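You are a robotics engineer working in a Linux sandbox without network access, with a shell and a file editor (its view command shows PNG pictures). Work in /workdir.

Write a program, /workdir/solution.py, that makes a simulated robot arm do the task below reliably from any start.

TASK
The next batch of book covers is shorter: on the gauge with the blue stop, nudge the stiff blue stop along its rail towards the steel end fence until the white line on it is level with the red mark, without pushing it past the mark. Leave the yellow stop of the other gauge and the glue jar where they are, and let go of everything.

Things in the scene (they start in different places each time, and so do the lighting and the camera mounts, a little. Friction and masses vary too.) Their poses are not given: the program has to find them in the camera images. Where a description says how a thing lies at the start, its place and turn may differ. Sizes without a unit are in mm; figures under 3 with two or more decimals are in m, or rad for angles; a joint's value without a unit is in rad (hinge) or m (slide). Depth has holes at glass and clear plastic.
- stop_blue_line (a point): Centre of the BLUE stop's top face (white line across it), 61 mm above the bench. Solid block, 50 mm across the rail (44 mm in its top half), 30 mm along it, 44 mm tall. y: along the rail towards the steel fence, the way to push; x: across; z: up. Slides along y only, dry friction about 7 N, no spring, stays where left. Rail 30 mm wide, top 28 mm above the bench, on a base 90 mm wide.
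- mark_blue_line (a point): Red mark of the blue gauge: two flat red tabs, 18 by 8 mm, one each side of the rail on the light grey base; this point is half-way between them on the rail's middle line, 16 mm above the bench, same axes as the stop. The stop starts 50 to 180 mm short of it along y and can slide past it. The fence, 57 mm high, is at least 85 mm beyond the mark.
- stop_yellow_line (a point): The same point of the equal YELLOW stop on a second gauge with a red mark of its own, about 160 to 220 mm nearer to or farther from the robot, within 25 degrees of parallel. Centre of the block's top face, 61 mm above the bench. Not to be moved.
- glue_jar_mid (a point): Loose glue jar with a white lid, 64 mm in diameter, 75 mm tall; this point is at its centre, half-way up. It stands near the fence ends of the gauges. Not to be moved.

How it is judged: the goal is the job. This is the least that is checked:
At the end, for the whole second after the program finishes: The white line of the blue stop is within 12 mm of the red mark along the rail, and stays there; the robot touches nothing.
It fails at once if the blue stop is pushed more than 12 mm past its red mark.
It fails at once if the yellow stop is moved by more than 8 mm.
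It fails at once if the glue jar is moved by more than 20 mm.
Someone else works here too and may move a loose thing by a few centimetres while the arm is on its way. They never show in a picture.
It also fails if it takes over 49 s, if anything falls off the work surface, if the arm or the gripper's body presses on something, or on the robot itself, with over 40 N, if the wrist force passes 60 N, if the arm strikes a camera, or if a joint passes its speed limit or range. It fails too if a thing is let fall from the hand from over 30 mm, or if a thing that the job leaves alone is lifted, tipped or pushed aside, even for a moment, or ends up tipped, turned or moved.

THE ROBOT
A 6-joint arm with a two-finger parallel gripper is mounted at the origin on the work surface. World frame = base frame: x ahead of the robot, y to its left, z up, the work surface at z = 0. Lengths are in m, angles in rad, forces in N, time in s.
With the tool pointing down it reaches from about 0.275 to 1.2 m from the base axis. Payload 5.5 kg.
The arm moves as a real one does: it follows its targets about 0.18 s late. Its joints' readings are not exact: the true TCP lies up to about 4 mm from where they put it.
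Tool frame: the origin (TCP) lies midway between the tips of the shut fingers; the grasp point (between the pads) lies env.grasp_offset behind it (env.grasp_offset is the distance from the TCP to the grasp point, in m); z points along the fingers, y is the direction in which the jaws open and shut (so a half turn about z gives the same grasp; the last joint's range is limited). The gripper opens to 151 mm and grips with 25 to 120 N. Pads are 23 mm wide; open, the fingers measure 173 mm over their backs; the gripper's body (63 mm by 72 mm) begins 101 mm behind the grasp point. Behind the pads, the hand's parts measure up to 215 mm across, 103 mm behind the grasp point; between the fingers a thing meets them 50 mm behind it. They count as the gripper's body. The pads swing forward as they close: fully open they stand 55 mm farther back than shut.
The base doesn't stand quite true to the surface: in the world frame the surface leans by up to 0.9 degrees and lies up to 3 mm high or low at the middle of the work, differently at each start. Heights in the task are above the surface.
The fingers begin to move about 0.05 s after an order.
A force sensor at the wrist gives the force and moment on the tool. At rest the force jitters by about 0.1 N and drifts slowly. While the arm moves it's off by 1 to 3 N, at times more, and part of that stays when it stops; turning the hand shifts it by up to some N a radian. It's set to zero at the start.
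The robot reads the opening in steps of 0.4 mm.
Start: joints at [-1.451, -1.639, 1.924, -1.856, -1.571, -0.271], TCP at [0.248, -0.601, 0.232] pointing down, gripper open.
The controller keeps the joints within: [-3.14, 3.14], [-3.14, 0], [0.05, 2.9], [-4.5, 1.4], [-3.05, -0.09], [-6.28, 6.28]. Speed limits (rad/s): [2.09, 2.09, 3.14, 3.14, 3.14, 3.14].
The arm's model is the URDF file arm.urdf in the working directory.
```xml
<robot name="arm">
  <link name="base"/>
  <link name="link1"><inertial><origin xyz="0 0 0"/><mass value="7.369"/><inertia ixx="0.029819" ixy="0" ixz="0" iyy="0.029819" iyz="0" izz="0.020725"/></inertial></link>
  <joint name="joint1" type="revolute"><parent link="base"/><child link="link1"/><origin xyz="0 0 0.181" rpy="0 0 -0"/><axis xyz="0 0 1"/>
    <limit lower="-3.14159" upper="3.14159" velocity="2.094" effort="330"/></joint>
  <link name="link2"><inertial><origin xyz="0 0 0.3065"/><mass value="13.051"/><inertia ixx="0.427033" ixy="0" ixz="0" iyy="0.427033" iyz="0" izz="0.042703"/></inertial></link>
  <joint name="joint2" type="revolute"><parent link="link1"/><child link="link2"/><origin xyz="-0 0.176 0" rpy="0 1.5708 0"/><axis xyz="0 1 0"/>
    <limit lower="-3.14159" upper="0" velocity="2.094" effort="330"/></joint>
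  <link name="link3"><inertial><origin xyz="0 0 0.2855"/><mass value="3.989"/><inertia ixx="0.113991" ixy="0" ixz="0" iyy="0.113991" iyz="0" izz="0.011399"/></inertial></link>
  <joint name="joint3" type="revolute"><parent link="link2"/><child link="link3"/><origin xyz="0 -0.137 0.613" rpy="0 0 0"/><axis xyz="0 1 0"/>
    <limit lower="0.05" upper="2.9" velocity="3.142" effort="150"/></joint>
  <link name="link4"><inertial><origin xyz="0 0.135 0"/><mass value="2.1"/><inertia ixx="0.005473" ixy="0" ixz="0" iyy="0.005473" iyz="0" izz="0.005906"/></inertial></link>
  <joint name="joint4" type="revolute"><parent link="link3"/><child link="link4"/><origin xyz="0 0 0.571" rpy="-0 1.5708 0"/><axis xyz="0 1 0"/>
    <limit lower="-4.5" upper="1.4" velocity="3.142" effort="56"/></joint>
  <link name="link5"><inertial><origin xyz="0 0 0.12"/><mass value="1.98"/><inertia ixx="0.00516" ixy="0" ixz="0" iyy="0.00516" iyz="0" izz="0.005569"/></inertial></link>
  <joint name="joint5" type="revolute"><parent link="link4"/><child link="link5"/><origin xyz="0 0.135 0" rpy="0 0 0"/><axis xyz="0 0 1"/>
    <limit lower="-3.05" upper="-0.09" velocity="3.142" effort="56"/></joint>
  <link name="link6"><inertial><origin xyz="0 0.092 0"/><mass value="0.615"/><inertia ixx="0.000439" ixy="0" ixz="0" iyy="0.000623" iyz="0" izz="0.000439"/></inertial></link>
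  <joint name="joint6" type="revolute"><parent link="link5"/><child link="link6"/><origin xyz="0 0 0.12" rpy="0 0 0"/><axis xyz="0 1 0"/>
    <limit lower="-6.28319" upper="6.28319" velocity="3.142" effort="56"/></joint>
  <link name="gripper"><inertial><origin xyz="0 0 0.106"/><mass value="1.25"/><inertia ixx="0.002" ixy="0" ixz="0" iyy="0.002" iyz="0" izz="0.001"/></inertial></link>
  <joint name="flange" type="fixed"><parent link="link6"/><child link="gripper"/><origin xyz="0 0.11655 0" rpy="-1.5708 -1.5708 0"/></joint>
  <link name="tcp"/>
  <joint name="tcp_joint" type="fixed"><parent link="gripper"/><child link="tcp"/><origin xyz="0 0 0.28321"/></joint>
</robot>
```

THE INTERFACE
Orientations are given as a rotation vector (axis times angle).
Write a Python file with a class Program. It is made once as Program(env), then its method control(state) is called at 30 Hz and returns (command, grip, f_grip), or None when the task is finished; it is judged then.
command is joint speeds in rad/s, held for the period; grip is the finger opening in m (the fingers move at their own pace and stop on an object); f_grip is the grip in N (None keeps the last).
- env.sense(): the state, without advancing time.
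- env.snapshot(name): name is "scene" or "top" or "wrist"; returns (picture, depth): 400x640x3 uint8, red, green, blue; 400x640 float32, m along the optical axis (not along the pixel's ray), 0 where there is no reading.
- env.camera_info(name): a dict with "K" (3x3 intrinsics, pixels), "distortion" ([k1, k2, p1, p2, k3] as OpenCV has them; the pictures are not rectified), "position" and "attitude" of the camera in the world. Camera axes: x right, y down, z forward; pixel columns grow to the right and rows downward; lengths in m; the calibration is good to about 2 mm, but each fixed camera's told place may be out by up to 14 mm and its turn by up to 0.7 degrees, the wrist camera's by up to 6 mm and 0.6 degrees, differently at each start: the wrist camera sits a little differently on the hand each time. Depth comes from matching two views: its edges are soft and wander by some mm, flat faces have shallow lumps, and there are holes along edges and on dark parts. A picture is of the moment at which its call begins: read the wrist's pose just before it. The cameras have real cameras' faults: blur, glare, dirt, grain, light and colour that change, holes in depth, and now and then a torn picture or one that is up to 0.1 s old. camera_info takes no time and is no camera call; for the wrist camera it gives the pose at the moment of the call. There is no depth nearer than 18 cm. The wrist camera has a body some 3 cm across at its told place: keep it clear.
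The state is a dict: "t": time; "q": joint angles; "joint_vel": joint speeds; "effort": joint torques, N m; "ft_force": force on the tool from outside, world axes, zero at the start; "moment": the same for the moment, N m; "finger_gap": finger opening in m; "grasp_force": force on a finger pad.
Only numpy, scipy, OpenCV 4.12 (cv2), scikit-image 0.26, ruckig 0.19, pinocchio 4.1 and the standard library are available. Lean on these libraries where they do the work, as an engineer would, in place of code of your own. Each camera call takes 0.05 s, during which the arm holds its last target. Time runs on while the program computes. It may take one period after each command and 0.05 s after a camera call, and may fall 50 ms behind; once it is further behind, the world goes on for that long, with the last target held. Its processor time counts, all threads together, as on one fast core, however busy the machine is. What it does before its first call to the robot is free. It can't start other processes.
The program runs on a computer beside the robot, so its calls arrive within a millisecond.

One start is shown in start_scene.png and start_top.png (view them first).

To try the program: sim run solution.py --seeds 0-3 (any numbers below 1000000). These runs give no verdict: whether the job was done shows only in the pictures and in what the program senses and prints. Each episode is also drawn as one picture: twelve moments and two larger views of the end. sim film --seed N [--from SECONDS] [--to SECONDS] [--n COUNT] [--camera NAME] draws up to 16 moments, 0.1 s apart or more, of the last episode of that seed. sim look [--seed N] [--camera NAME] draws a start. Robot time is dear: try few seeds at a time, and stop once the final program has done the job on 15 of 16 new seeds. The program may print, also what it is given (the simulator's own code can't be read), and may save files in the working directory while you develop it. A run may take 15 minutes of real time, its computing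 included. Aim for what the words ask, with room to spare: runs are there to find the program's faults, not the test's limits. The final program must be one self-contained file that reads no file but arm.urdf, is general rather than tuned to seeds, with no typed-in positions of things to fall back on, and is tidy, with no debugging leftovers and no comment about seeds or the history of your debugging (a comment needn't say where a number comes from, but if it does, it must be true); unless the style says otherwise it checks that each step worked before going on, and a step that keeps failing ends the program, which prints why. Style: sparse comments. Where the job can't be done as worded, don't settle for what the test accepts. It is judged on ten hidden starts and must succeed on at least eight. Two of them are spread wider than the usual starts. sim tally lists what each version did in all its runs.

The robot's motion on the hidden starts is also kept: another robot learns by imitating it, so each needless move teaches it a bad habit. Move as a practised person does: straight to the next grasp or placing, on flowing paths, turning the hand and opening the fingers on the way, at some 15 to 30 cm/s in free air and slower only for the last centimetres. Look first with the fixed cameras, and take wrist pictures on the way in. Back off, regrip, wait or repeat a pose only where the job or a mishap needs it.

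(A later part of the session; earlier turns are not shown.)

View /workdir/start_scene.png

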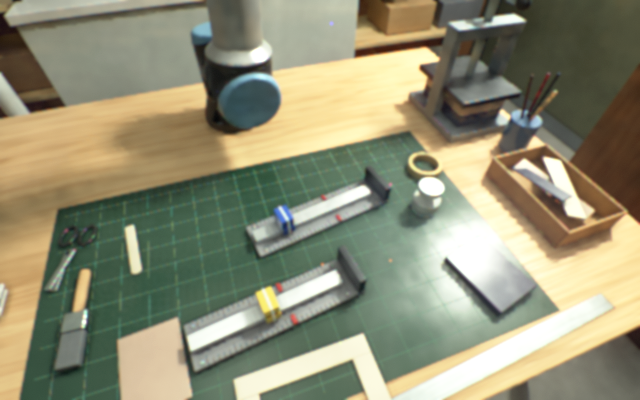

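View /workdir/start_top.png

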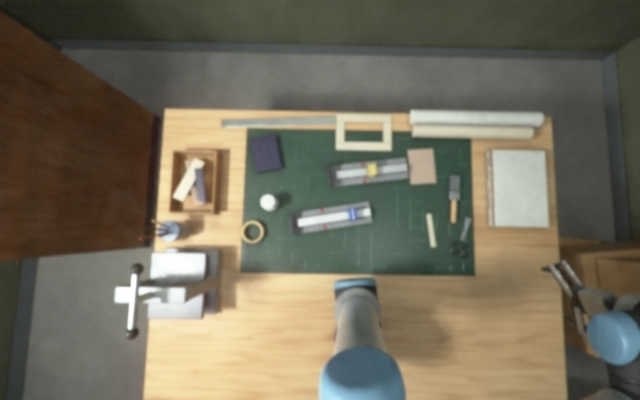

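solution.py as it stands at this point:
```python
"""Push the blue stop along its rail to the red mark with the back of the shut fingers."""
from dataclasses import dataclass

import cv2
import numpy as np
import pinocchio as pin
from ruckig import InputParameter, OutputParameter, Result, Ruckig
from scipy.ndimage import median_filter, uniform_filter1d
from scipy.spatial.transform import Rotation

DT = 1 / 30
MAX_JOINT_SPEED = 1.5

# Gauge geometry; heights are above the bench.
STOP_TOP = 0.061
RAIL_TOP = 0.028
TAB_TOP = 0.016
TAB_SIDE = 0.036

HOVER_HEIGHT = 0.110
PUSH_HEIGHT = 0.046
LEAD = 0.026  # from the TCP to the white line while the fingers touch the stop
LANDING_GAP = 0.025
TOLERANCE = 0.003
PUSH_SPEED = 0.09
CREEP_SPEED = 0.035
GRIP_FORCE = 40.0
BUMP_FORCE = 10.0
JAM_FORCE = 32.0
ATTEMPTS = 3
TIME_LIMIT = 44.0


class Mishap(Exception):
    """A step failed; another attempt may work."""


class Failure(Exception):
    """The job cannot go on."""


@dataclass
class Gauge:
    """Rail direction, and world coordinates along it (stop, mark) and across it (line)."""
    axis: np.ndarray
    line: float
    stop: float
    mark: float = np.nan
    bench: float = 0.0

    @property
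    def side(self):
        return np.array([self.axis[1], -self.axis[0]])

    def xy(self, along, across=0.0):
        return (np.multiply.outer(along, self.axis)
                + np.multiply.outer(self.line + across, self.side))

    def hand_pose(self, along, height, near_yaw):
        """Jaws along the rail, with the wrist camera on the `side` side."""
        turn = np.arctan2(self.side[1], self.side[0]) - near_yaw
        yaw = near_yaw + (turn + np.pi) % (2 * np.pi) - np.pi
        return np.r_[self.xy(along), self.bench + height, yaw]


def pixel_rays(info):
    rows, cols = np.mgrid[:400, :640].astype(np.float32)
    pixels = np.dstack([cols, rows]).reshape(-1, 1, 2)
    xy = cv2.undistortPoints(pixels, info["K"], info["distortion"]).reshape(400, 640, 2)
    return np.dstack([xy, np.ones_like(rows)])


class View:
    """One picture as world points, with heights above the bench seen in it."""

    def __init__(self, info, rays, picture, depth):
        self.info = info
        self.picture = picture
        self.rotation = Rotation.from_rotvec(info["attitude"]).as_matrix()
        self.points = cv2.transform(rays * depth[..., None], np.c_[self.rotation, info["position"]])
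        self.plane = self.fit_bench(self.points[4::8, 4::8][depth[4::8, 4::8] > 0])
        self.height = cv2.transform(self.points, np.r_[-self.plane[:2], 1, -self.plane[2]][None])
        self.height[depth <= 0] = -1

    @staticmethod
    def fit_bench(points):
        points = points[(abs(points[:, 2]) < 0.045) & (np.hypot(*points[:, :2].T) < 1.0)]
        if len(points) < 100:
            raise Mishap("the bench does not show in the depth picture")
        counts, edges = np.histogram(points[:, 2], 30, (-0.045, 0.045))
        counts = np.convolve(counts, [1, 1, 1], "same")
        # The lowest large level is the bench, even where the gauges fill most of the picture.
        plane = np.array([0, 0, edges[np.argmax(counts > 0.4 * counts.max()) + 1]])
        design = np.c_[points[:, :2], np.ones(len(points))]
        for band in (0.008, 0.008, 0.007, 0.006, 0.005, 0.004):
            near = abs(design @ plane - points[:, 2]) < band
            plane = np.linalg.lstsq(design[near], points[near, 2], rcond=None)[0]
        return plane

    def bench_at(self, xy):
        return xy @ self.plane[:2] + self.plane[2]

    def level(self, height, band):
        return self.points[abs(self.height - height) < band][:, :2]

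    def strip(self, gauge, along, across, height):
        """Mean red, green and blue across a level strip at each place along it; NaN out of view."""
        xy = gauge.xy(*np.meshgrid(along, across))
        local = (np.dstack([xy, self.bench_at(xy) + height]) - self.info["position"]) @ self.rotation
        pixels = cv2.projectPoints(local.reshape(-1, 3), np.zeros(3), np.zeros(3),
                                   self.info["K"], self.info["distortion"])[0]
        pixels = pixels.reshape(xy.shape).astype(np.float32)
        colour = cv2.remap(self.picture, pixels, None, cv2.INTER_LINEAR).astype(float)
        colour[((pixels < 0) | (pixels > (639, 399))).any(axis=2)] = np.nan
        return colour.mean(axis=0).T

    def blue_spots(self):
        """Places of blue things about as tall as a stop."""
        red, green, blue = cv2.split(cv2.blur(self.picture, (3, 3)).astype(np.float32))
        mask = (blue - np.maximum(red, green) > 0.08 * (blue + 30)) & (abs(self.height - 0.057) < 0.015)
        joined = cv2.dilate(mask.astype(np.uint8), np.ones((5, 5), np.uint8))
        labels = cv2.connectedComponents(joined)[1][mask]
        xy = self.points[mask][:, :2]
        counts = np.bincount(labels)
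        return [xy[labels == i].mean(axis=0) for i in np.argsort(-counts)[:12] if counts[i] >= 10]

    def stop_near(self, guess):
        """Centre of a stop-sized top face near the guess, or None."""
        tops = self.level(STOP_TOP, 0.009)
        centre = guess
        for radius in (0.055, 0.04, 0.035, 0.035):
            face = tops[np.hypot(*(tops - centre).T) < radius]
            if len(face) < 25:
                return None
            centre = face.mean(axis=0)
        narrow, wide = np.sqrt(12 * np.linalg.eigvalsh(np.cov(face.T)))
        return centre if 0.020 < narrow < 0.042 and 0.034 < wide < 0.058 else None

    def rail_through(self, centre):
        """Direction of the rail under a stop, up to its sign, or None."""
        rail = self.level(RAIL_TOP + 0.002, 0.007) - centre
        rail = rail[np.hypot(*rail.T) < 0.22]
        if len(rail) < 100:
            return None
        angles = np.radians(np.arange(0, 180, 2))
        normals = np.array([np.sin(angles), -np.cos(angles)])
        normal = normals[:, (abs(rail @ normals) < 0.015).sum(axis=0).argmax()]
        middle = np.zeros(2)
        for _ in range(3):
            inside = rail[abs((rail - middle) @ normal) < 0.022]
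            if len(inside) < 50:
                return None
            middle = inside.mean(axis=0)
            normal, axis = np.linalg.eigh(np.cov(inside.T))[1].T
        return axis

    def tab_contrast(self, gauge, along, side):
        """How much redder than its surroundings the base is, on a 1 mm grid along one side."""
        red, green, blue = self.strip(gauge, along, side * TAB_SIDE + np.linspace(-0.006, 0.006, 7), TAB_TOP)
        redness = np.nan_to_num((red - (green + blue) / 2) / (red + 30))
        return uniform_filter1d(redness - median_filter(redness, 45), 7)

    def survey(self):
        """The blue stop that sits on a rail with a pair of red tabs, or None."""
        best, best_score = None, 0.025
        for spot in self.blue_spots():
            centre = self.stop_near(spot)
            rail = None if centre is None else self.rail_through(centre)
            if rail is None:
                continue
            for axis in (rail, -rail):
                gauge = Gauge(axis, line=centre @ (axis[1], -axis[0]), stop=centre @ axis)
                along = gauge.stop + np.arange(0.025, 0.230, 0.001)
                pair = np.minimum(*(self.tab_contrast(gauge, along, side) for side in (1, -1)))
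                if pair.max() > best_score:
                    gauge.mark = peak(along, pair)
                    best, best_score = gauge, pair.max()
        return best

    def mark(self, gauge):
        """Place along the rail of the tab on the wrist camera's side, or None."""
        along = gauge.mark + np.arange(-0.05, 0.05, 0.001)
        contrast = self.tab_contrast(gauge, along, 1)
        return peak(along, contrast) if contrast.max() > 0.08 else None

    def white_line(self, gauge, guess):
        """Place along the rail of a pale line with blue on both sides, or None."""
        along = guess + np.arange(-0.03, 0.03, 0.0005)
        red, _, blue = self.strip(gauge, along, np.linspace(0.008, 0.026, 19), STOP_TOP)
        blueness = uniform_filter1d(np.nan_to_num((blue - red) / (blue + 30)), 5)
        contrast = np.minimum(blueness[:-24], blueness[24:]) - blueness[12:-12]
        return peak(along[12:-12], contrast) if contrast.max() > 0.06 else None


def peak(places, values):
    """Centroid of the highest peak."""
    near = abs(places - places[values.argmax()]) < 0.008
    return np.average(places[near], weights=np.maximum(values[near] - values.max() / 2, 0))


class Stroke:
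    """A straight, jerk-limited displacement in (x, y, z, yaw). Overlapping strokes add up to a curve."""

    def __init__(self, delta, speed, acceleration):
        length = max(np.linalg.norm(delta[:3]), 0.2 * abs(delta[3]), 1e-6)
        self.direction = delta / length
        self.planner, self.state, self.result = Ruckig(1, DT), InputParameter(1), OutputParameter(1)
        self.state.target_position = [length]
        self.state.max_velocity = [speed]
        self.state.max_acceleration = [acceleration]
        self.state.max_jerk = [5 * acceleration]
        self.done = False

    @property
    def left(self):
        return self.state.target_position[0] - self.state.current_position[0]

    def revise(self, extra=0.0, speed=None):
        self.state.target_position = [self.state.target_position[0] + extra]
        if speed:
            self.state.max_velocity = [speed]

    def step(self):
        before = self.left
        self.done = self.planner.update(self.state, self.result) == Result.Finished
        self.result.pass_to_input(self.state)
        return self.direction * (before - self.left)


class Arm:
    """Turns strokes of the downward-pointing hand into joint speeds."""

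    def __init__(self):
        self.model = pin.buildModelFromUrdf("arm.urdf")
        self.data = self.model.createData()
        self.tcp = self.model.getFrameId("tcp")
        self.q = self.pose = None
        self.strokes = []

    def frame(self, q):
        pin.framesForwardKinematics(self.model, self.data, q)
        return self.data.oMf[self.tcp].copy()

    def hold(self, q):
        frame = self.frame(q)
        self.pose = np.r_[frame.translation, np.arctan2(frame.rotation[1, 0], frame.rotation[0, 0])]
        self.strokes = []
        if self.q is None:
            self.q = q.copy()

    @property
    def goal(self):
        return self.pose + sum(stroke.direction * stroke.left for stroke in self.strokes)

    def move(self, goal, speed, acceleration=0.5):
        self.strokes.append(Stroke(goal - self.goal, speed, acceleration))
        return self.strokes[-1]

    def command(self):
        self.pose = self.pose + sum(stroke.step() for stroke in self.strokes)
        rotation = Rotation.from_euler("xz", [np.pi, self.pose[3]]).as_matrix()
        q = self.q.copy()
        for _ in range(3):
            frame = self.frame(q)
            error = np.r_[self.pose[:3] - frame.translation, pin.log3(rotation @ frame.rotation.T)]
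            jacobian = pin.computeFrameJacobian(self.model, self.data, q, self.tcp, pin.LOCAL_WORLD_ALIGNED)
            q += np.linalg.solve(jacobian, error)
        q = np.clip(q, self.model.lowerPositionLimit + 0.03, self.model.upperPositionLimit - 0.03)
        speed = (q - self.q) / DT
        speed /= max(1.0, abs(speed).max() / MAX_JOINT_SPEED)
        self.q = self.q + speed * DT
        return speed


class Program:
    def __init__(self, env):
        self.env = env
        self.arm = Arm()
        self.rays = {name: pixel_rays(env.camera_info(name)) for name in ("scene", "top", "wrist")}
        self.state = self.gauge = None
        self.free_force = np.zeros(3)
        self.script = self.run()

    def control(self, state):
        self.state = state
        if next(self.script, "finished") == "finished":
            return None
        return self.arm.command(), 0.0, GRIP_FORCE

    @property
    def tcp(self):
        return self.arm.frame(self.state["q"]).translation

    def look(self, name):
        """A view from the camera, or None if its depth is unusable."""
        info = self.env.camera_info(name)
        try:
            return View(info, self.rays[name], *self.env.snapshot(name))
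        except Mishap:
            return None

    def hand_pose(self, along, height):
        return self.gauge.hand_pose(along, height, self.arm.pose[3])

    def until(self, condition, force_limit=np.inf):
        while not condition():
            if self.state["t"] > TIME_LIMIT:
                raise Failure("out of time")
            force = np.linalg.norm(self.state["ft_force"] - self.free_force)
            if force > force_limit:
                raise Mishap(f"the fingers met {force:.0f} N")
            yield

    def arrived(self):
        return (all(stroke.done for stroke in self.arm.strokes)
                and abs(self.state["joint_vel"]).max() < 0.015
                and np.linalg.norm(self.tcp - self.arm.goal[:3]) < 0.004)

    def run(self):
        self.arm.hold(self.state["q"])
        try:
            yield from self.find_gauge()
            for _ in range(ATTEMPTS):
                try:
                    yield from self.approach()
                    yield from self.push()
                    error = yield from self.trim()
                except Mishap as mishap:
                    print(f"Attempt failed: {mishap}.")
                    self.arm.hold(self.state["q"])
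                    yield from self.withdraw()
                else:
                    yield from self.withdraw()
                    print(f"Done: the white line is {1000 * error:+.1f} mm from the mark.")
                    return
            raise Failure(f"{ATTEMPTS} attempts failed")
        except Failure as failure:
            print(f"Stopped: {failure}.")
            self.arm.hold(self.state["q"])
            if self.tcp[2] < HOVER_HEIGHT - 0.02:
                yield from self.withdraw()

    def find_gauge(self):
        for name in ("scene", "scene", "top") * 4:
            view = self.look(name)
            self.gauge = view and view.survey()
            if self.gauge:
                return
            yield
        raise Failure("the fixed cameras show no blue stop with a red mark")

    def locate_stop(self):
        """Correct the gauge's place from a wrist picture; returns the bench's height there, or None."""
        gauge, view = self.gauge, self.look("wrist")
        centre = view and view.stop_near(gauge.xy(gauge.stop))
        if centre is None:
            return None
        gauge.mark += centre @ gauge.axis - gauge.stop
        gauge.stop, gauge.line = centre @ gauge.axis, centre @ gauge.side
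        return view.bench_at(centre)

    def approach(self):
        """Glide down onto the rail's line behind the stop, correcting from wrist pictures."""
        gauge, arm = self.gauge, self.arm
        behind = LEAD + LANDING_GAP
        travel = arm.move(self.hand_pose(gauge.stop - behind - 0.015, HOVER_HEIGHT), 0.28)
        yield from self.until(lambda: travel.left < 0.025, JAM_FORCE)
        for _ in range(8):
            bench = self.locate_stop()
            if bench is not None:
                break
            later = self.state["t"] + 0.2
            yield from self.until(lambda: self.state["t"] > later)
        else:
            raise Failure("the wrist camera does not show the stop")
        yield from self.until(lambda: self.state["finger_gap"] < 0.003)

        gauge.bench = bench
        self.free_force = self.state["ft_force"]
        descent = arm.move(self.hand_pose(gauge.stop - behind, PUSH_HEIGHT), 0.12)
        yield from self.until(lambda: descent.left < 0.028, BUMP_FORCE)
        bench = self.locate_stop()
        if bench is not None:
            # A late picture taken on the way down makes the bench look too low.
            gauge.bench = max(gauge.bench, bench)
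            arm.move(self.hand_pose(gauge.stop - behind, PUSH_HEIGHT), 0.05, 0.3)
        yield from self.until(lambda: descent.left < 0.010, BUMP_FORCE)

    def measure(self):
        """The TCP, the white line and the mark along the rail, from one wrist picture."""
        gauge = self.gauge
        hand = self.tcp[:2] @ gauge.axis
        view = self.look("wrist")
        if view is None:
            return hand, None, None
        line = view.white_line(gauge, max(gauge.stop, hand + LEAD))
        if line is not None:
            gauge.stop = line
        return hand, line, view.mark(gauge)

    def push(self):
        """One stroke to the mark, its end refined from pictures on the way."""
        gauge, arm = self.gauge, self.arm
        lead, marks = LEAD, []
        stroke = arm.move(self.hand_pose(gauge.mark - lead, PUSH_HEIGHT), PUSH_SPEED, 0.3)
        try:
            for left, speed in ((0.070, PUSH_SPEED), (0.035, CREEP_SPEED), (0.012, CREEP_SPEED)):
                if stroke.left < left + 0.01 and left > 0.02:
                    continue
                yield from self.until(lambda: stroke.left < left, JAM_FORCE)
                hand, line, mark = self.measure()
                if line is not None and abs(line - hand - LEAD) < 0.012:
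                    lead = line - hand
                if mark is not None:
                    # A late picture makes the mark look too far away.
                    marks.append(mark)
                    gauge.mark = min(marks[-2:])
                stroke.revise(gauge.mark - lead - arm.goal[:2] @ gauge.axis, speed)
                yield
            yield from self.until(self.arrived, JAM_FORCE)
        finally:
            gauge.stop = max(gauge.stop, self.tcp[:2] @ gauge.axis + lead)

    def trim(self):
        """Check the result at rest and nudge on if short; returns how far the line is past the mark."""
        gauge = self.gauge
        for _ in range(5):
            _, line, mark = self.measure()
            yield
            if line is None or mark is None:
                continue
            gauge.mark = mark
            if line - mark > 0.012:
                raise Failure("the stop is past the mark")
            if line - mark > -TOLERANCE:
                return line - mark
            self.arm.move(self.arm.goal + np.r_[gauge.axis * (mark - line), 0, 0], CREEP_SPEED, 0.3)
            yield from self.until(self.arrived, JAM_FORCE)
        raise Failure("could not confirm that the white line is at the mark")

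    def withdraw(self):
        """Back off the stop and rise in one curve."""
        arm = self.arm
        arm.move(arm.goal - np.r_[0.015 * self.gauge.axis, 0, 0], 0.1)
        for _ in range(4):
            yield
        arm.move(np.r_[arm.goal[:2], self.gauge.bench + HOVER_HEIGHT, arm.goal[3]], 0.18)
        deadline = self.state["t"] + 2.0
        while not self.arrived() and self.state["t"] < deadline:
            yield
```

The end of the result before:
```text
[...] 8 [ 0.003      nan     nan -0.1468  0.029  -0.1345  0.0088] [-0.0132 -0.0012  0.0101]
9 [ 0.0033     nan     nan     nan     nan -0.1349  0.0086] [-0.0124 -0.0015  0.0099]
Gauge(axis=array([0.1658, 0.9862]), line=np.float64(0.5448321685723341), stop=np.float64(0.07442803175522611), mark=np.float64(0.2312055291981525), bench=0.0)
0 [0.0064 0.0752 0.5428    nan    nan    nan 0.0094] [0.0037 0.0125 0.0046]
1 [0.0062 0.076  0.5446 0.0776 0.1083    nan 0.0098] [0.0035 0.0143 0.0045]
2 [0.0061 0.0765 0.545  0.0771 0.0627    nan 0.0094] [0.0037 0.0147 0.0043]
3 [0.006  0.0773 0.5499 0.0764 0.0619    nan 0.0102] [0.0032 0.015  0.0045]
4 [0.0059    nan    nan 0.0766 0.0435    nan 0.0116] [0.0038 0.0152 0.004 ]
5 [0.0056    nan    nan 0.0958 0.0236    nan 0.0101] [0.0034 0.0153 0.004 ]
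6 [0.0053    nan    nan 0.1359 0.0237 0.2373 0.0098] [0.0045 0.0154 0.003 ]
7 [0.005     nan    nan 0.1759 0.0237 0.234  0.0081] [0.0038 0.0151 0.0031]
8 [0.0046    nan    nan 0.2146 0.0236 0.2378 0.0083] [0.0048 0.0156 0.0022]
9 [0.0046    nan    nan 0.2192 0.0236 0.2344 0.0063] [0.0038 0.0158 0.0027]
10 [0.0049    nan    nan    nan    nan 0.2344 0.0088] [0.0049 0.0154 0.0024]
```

```bash
cd /workdir; python3 - <<'E'
s=open('solution.py').read()
s=s.replace('''    def tab_contrast(''','''    def rail_line(self, gauge):
        """Place across the gauge of the rail's middle, from the stretch ahead of the stop."""
        rail = self.level(RAIL_TOP, 0.005)
        ahead, across = rail @ gauge.axis - gauge.stop, rail @ gauge.side
        across = across[(ahead > 0.025) & (ahead < 0.08) & (abs(across - gauge.line) < 0.03)]
        return np.percentile(across, [5, 95]).mean() if len(across) > 1000 else gauge.line

    def tab_contrast(''')
s=s.replace('''centre @ gauge.axis, centre @ gauge.side
''','''centre @ gauge.axis, centre @ gauge.side
        gauge.line = view.rail_line(gauge)
''')
open('solution.py','w').write(s)
E
cat > dev/wrap.py <<'E'

import pickle, time
_P=Program
class Program(_P):
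    def __init__(s,env):
        super().__init__(env); s.log=[]; s.pics=[]
    def look(s,n):
        v=super().look(n); s.pics.append((n,s.state['t'],v.picture if v else None)); return v
    def locate_stop(s):
        g=s.gauge; a=(g.stop,g.line); b=super().locate_stop()
        print('loc t=%.2f'%s.state['t'], b and 'bench %.1f dstop %.1f dline %.1f dist %.1f z %.0f'%(b*1e3,(g.stop-a[0])*1e3,(g.line-a[1])*1e3,(g.mark-g.stop)*1e3,s.tcp[2]*1e3)); return b
    def measure(s):
        m0=s.gauge.mark; h,l,m=super().measure()
        print('meas t=%.2f'%s.state['t'],'lead',l and round((l-h)*1e3,1),'dmark',m and round((m-m0)*1e3,1),'left',l and m and round((m-l)*1e3,1),s.state['ft_force'].round(1)); return h,l,m
    def control(s,st):
        r=super().control(st); s.log.append((st['t'],s.tcp.copy(),s.arm.pose.copy(),st['ft_force']))
        if r is None: pickle.dump((s.log,s.pics,s.gauge.__dict__),open('data/r_%d.pkl'%(time.time()*1000),'wb'))
        return r
E
cat solution.py dev/wrap.py > dev/dbg.py; sim run dev/dbg.py --seeds 0-3
```

```text
seed 0: ran (9.34 s, 0.06 s of it while the program computed)
  peaks (forces smoothed over 0.04 s; joint_speed as a share of its limit): {'wrist_N': 12.51, 'joint_speed': 0.26}
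  printed:
    loc t=2.64 bench 6.3 dstop 1.0 dline -1.1 dist 156.8 z 122
    loc t=3.19 bench 5.9 dstop 0.7 dline 0.4 dist 156.8 z 96
    meas t=4.91 lead 23.7 dmark 0.9 left 88.6 [-6.8 -8.6  7.8]
    meas t=5.39 lead 23.7 dmark 0.7 left 50.2 [-6.5 -8.3  7.9]
    meas t=5.81 lead 23.7 dmark 3.4 left 22.8 [-4.5 -7.8  7.9]
    meas t=6.69 lead 23.7 dmark 0.1 left 1.2 [-4.  -7.5  7.8]
    Done: the white line is -1.2 mm from the mark.
seed 1: ran (8.77 s, 0.05 s of it while the program computed)
  peaks (forces smoothed over 0.04 s; joint_speed as a share of its limit): {'wrist_N': 11.84, 'joint_speed': 0.22}
  printed:
    loc t=2.27 bench 1.3 dstop 9.6 dline -7.1 dist 137.5 z 123
    loc t=2.88 bench -0.3 dstop -3.1 dline -2.2 dist 137.5 z 90
    meas t=4.40 lead 29.0 dmark -0.4 left 80.7 [ 6.1 -5.3 -5.6]
    meas t=4.78 lead 29.0 dmark 5.8 left 56.3 [ 7.4 -5.5 -5.7]
    meas t=5.27 lead 29.0 dmark 0.1 left 17.6 [ 7.9 -3.7 -4. ]
    meas t=6.08 lead 29.0 dmark -0.1 left 1.5 [ 8.2 -3.8 -3. ]
    Done: the white line is -1.5 mm from the mark.
seed 2: ran (8.67 s, 0.05 s of it while the program computed)
  peaks (forces smoothed over 0.04 s; joint_speed as a share of its limit): {'wrist_N': 11.17, 'joint_speed': 0.26}
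  printed:
    loc t=2.37 bench -1.5 dstop -11.1 dline -2.2 dist 114.3 z 123
    loc t=2.98 bench -4.7 dstop 1.1 dline 0.4 dist 114.3 z 88
    meas t=4.20 lead 23.5 dmark 0.1 left 87.6 [-2.  -7.6  1.1]
    meas t=4.68 lead 23.5 dmark 0.1 left 48.7 [-3.1 -7.9  7.6]
    meas t=5.03 lead 23.5 dmark 0.3 left 22.9 [-1.8 -7.1  6.8]
    meas t=5.98 lead 23.5 dmark -0.1 left 1.0 [ 0.4 -6.7  6.8]
    Done: the white line is -1.0 mm from the mark.
seed 3: ran (8.74 s, 0.06 s of it while the program computed)
  peaks (forces smoothed over 0.04 s; joint_speed as a share of its limit): {'wrist_N': 8.88, 'joint_speed': 0.23}
  printed:
    loc t=2.88 bench 2.9 dstop 5.1 dline 2.2 dist 83.7 z 120
    loc t=3.46 bench 4.6 dstop -6.1 dline -2.7 dist 83.7 z 92
    meas t=4.38 lead 25.9 dmark 0.4 left 83.8 [-0.5 -0.4 -0. ]
    meas t=4.83 lead 25.0 dmark 0.6 left 50.3 [ 0.7 -7.9 -2.7]
    meas t=5.24 lead 25.0 dmark 0.5 left 20.2 [ 2.1 -7.7 -1.7]
    meas t=6.09 lead 25.0 dmark -0.2 left 1.3 [ 2.4 -6.8 -1.6]
    Done: the white line is -1.3 mm from the mark.
seed 0 drawn, picture: /workdir/pics/film_18_0.png
seed 1 drawn, picture: /workdir/pics/film_18_1.png
seed 2 drawn, picture: /workdir/pics/film_18_2.png
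seed 3 drawn, picture: /workdir/pics/film_18_3.png
4 run
```

```bash
cd /workdir; cat > dev/pl.py <<'E'
import pickle,cv2,numpy as np,glob,sys
rows=[]
for f in sorted(glob.glob('data/r_*'))[-4:]:
    log,pics,g=pickle.load(open(f,'rb'))
    t=np.array([l[0] for l in log]);p=np.array([l[1] for l in log]);F=np.array([l[3] for l in log])
    im=np.full((300,1600,3),255,'u1');u=g['axis']
    v=np.linalg.norm(np.diff(p,axis=0),axis=1)/np.diff(t)
    def pl(x,y,c): cv2.polylines(im,[np.c_[x,y].astype('i4')],False,c,1,cv2.LINE_AA)
    pl(t[1:]*80,290-v*900,(255,0,0)); pl(t*80,290-np.linalg.norm(F,axis=1)*10,(0,0,255))
    a=p[:,:2]@u-g['stop']; k=a>-.36
    pl(1560+a[k]*2000,290-p[k,2]*2000,(0,0,0)); pl(1560+a[k]*2000,150-(p[k,:2]@(u[1],-u[0])-g['line'])*2000,(0,160,0))
    rows.append(im)
cv2.imwrite('pics/pl.png',np.vstack(rows))
E
python3 dev/pl.py
```

View /workdir/pics/pl.png

View /workdir/pics/film_18_3.png

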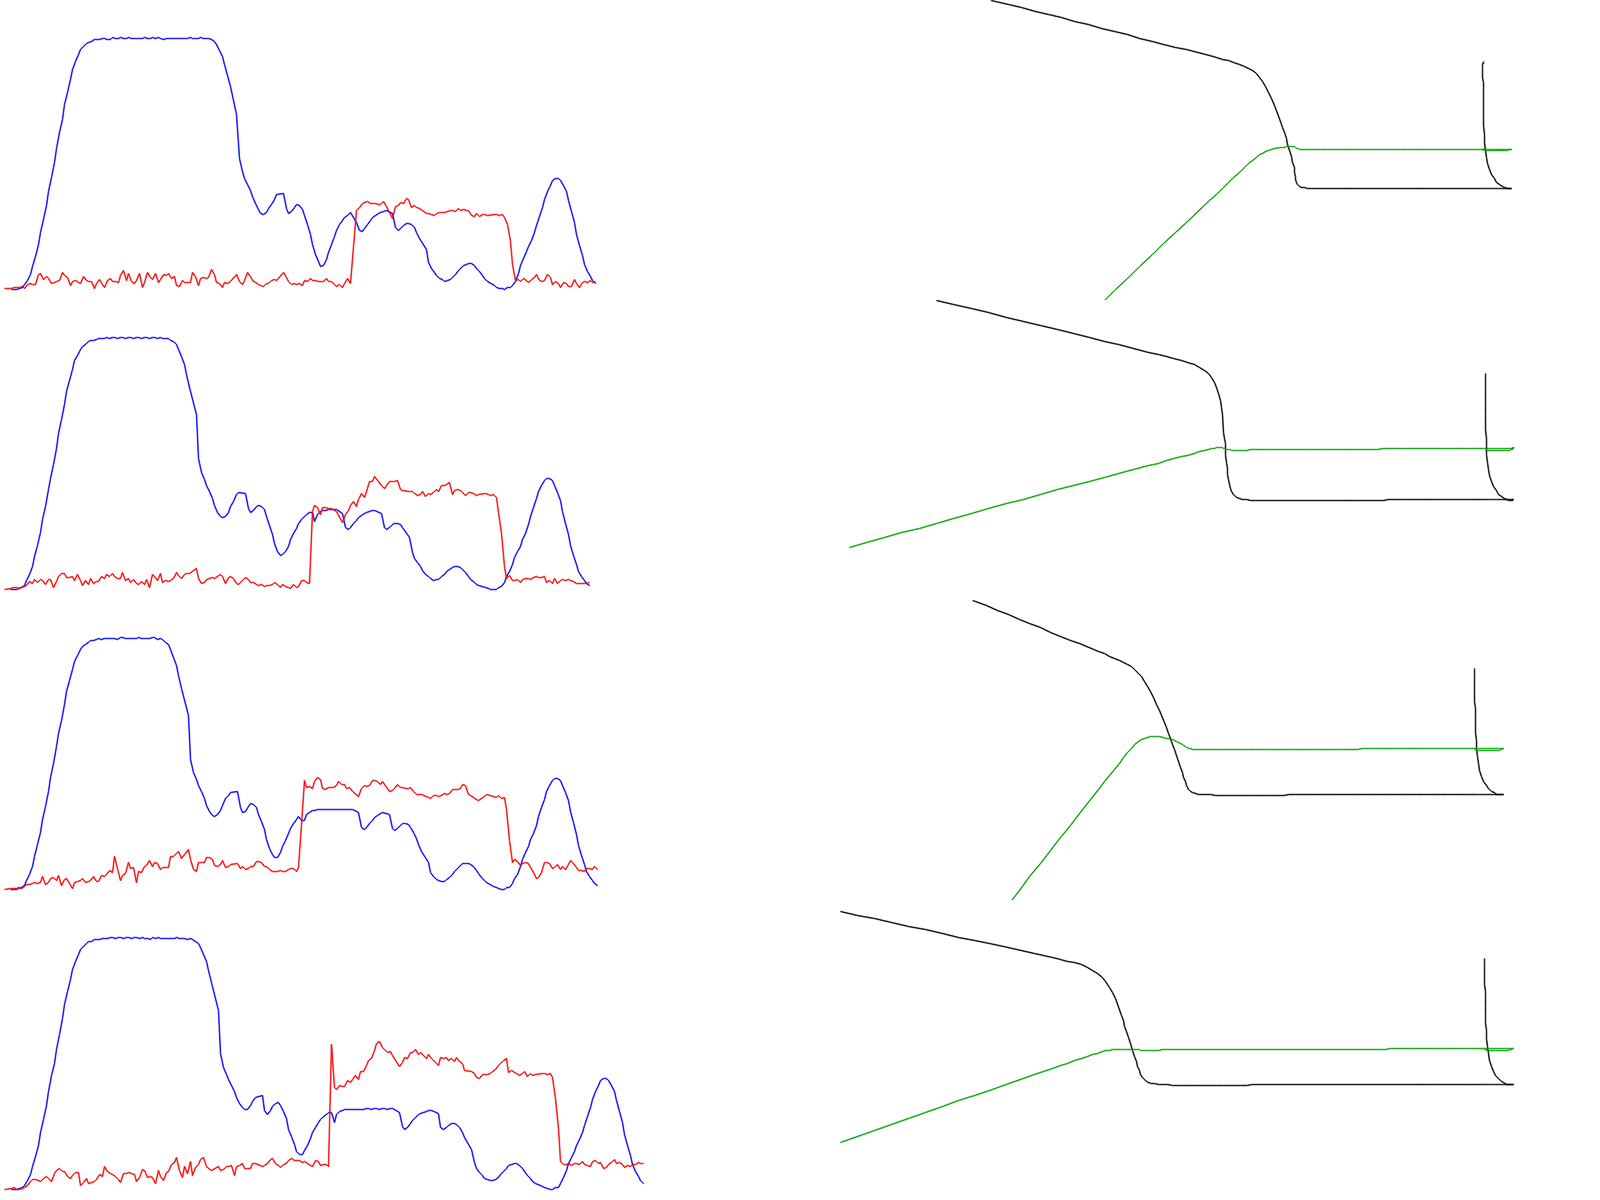

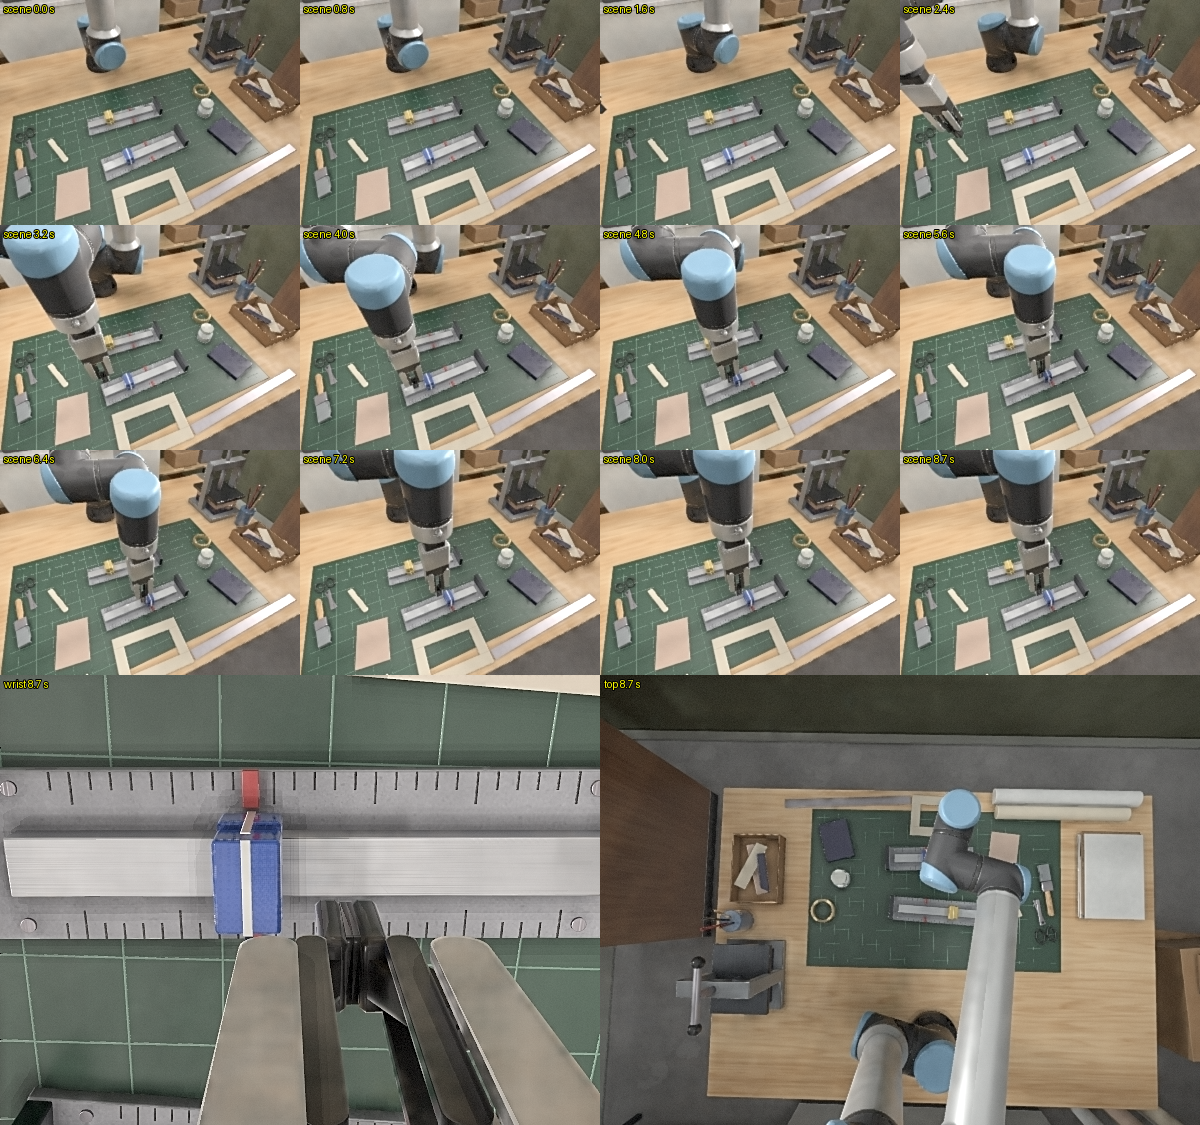

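```bash
cd /workdir; python3 - <<'E'
s=open('solution.py').read()
a=s.index('    def measure(self):'); b=s.index('    def trim(self):')
s=s[:a]+'''    def measure(self):
        """The TCP, the white line and the mark along the rail, from one wrist picture."""
        gauge = self.gauge
        hand = self.tcp[:2] @ gauge.axis
        view = self.look("wrist")
        if view is None:
            return hand, None, None
        return hand, view.white_line(gauge, max(gauge.stop, hand + LEAD)), view.mark(gauge)

    def push(self):
        """Push briskly, then creep to the mark, refining the end from pictures on the way."""
        gauge, arm = self.gauge, self.arm
        lead, marks = LEAD, []

        def shortfall():
            nonlocal lead
            hand, line, mark = self.measure()
            if line is not None and abs(line - hand - LEAD) < 0.012:
                lead = line - hand
            if mark is not None:
                # A late picture makes the mark look too far away.
                marks.append(mark)
                gauge.mark = min(marks[-2:])
            return gauge.mark - lead - arm.goal[:2] @ gauge.axis

        try:
            brisk = arm.move(self.hand_pose(gauge.mark - lead - CREEP_LENGTH, PUSH_HEIGHT), PUSH_SPEED, 0.3)
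            if brisk.left > 0.08:
                yield from self.until(lambda: brisk.left < 0.05, JAM_FORCE)
                brisk.extend(shortfall() - CREEP_LENGTH)
            yield from self.until(lambda: brisk.left < 0.010, JAM_FORCE)
            creep = self.advance(shortfall())
            yield
            yield from self.until(lambda: creep.left < 0.012, JAM_FORCE)
            creep.extend(shortfall())
            yield from self.until(self.arrived, JAM_FORCE)
        finally:
            gauge.stop = max(gauge.stop, self.tcp[:2] @ gauge.axis + lead)

    def advance(self, distance):
        return self.arm.move(self.arm.goal + np.r_[distance * self.gauge.axis, 0, 0], CREEP_SPEED, 0.3)

'''+s[b:]
s=s.replace('''            self.arm.move(self.arm.goal + np.r_[gauge.axis * (mark - line), 0, 0], CREEP_SPEED, 0.3)
''','''            self.advance(mark - line)
''')
s=s.replace('''    def revise(self, extra=0.0, speed=None):
        self.state.target_position = [self.state.target_position[0] + extra]
        if speed:
            self.state.max_velocity = [speed]
''','''    def extend(self, extra):
        self.state.target_position = [self.state.target_position[0] + extra]
''')
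s=s.replace('CREEP_SPEED = 0.035\n','CREEP_SPEED = 0.035\nCREEP_LENGTH = 0.022\n').replace('PUSH_SPEED = 0.09','PUSH_SPEED = 0.10').replace('BUMP_FORCE = 10.0','BUMP_FORCE = 12.0')
s=s.replace('descent.left < 0.010','descent.left < 0.021')
open('solution.py','w').write(s)
E
cat solution.py dev/wrap.py > dev/dbg.py; sim run dev/dbg.py --seeds 4-7; python3 dev/pl.py
```

View /workdir/pics/pl.png

```text
seed 4: ran (8.75 s, 0.07 s of it while the program computed)
  peaks (forces smoothed over 0.04 s; joint_speed as a share of its limit): {'wrist_N': 11.94, 'joint_speed': 0.25}
  printed:
    loc t=2.38 bench 2.3 dstop -2.0 dline 2.7 dist 152.9 z 123
    loc t=2.97 bench 2.2 dstop 1.4 dline 1.5 dist 152.9 z 92
    meas t=4.42 lead 24.9 dmark 1.0 left 91.2 [ 5.5 -9.9 -5.8]
    meas t=4.90 lead 24.9 dmark 0.7 left 48.6 [ 7.  -9.7 -5.1]
    meas t=5.42 lead 24.9 dmark 0.6 left 18.7 [ 6.6 -8.7 -3.5]
    meas t=6.07 lead 25.0 dmark 0.1 left 1.3 [ 6.8 -8.5 -2.9]
    Done: the white line is -1.3 mm from the mark.
seed 5: ran (8.57 s, 0.06 s of it while the program computed)
  peaks (forces smoothed over 0.04 s; joint_speed as a share of its limit): {'wrist_N': 12.33, 'joint_speed': 0.25}
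  printed:
    loc t=2.64 bench -3.6 dstop 0.5 dline -2.1 dist 109.8 z 122
    loc t=3.26 bench -11.2 dstop 4.7 dline 1.0 dist 109.8 z 88
    meas t=4.28 lead 23.2 dmark -1.2 left 90.9 [-5.4 -8.8  5.8]
    meas t=4.76 lead 23.2 dmark 4.3 left 51.9 [-4.4 -8.4  8.2]
    meas t=5.28 lead 23.2 dmark 0.2 left 18.3 [-2.4 -8.5  7.8]
    meas t=5.89 lead 23.2 dmark -0.1 left 1.4 [-1.5 -8.1  7.6]
    Done: the white line is -1.4 mm from the mark.
seed 6: ran (8.13 s, 0.07 s of it while the program computed)
  peaks (forces smoothed over 0.04 s; joint_speed as a share of its limit): {'wrist_N': 8.94, 'joint_speed': 0.26}
  printed:
    loc t=2.75 bench 8.3 dstop -4.5 dline -7.5 dist 65.3 z 121
    loc t=3.27 bench 8.3 dstop 1.3 dline 1.3 dist 65.3 z 98
    meas t=4.25 lead 23.2 dmark 0.7 left 51.6 [-1.5 -8.4 -1.3]
    meas t=4.87 lead 23.3 dmark 1.0 left 18.8 [ 1.2 -7.9 -2.7]
    meas t=5.48 lead 23.3 dmark -0.1 left 1.3 [ 2.4 -7.6 -3.2]
    Done: the white line is -1.3 mm from the mark.
seed 7: ran (8.05 s, 0.07 s of it while the program computed)
  peaks (forces smoothed over 0.04 s; joint_speed as a share of its limit): {'wrist_N': 11.96, 'joint_speed': 0.23}
  printed:
    loc t=2.35 bench 2.8 dstop -6.6 dline 3.7 dist 96.8 z 123
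    loc t=2.93 bench 2.9 dstop 1.1 dline 1.4 dist 96.8 z 92
    meas t=3.78 lead 26.6 dmark 1.5 left 90.2 [-4.1 -7.9  0.5]
    meas t=4.27 lead 26.6 dmark 0.4 left 47.8 [-6.3 -7.4  6.4]
    meas t=4.78 lead 26.6 dmark 0.3 left 18.5 [-5.  -6.6  6.5]
    meas t=5.40 lead 26.6 dmark 0.0 left 1.6 [-4.3 -6.4  6.6]
    Done: the white line is -1.6 mm from the mark.
seed 4 drawn, picture: /workdir/pics/film_22_4.png
seed 5 drawn, picture: /workdir/pics/film_22_5.png
seed 6 drawn, picture: /workdir/pics/film_22_6.png
seed 7 drawn, picture: /workdir/pics/film_22_7.png
4 run
```

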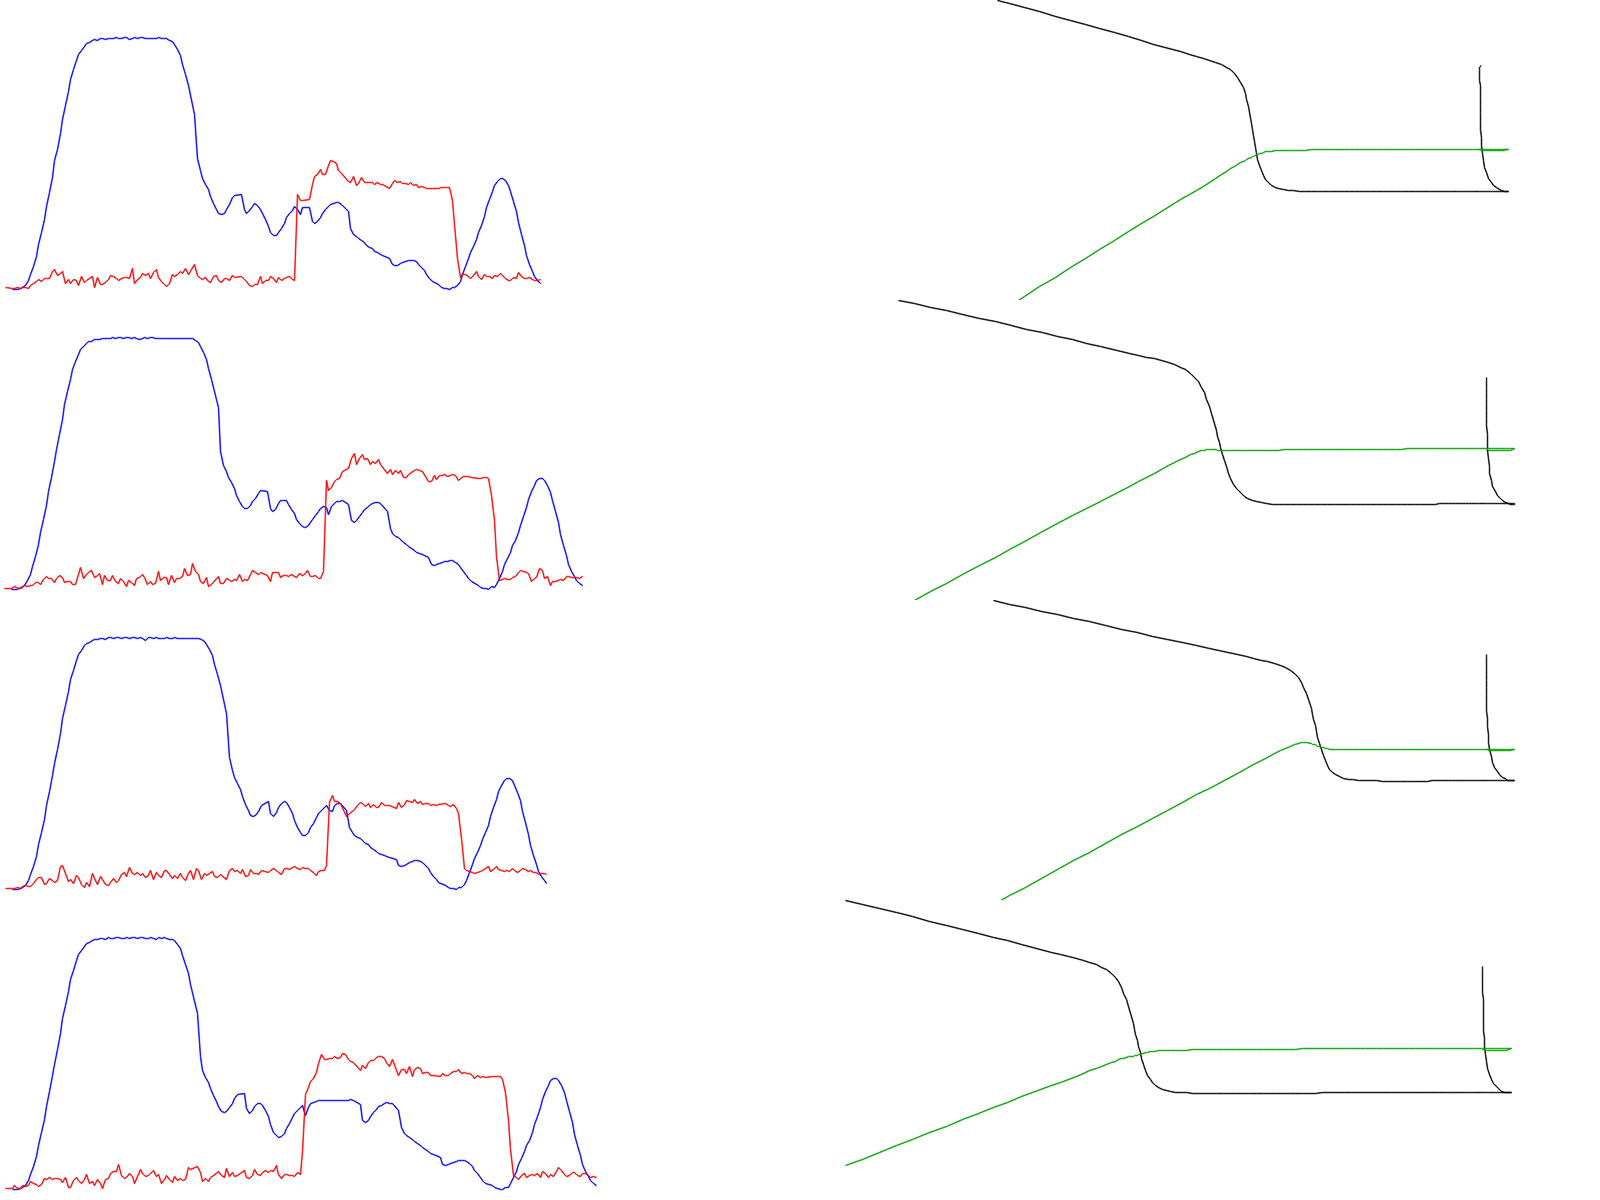

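```bash
cd /workdir; cat dev/dbg.py > dev/fault.py; cat >> dev/fault.py <<'E'

_Q=Program
class Program(_Q):
    n=0
    def look(s,name):
        return None if name=='scene' else super().look(name)
    def locate_stop(s):
        b=super().locate_stop(); s.n+=1
        return b-0.028 if b is not None and s.n<=2 else b
E
sim run dev/fault.py --seeds 8
```

```text
seed 8: stopped at 3.99 s: the force at the wrist passed 60 N (3.99 s, 0.06 s of it while the program computed)
  peaks (forces smoothed over 0.04 s; joint_speed as a share of its limit): {'wrist_N': 82.06, 'joint_speed': 0.29}
  printed:
    loc t=2.74 bench 0.3 dstop 21.4 dline 6.4 dist 98.3 z 121
    loc t=3.62 None
    Attempt failed: the fingers met 137 N.
seed 8 drawn, picture: /workdir/pics/film_23_8.png
1 run
```

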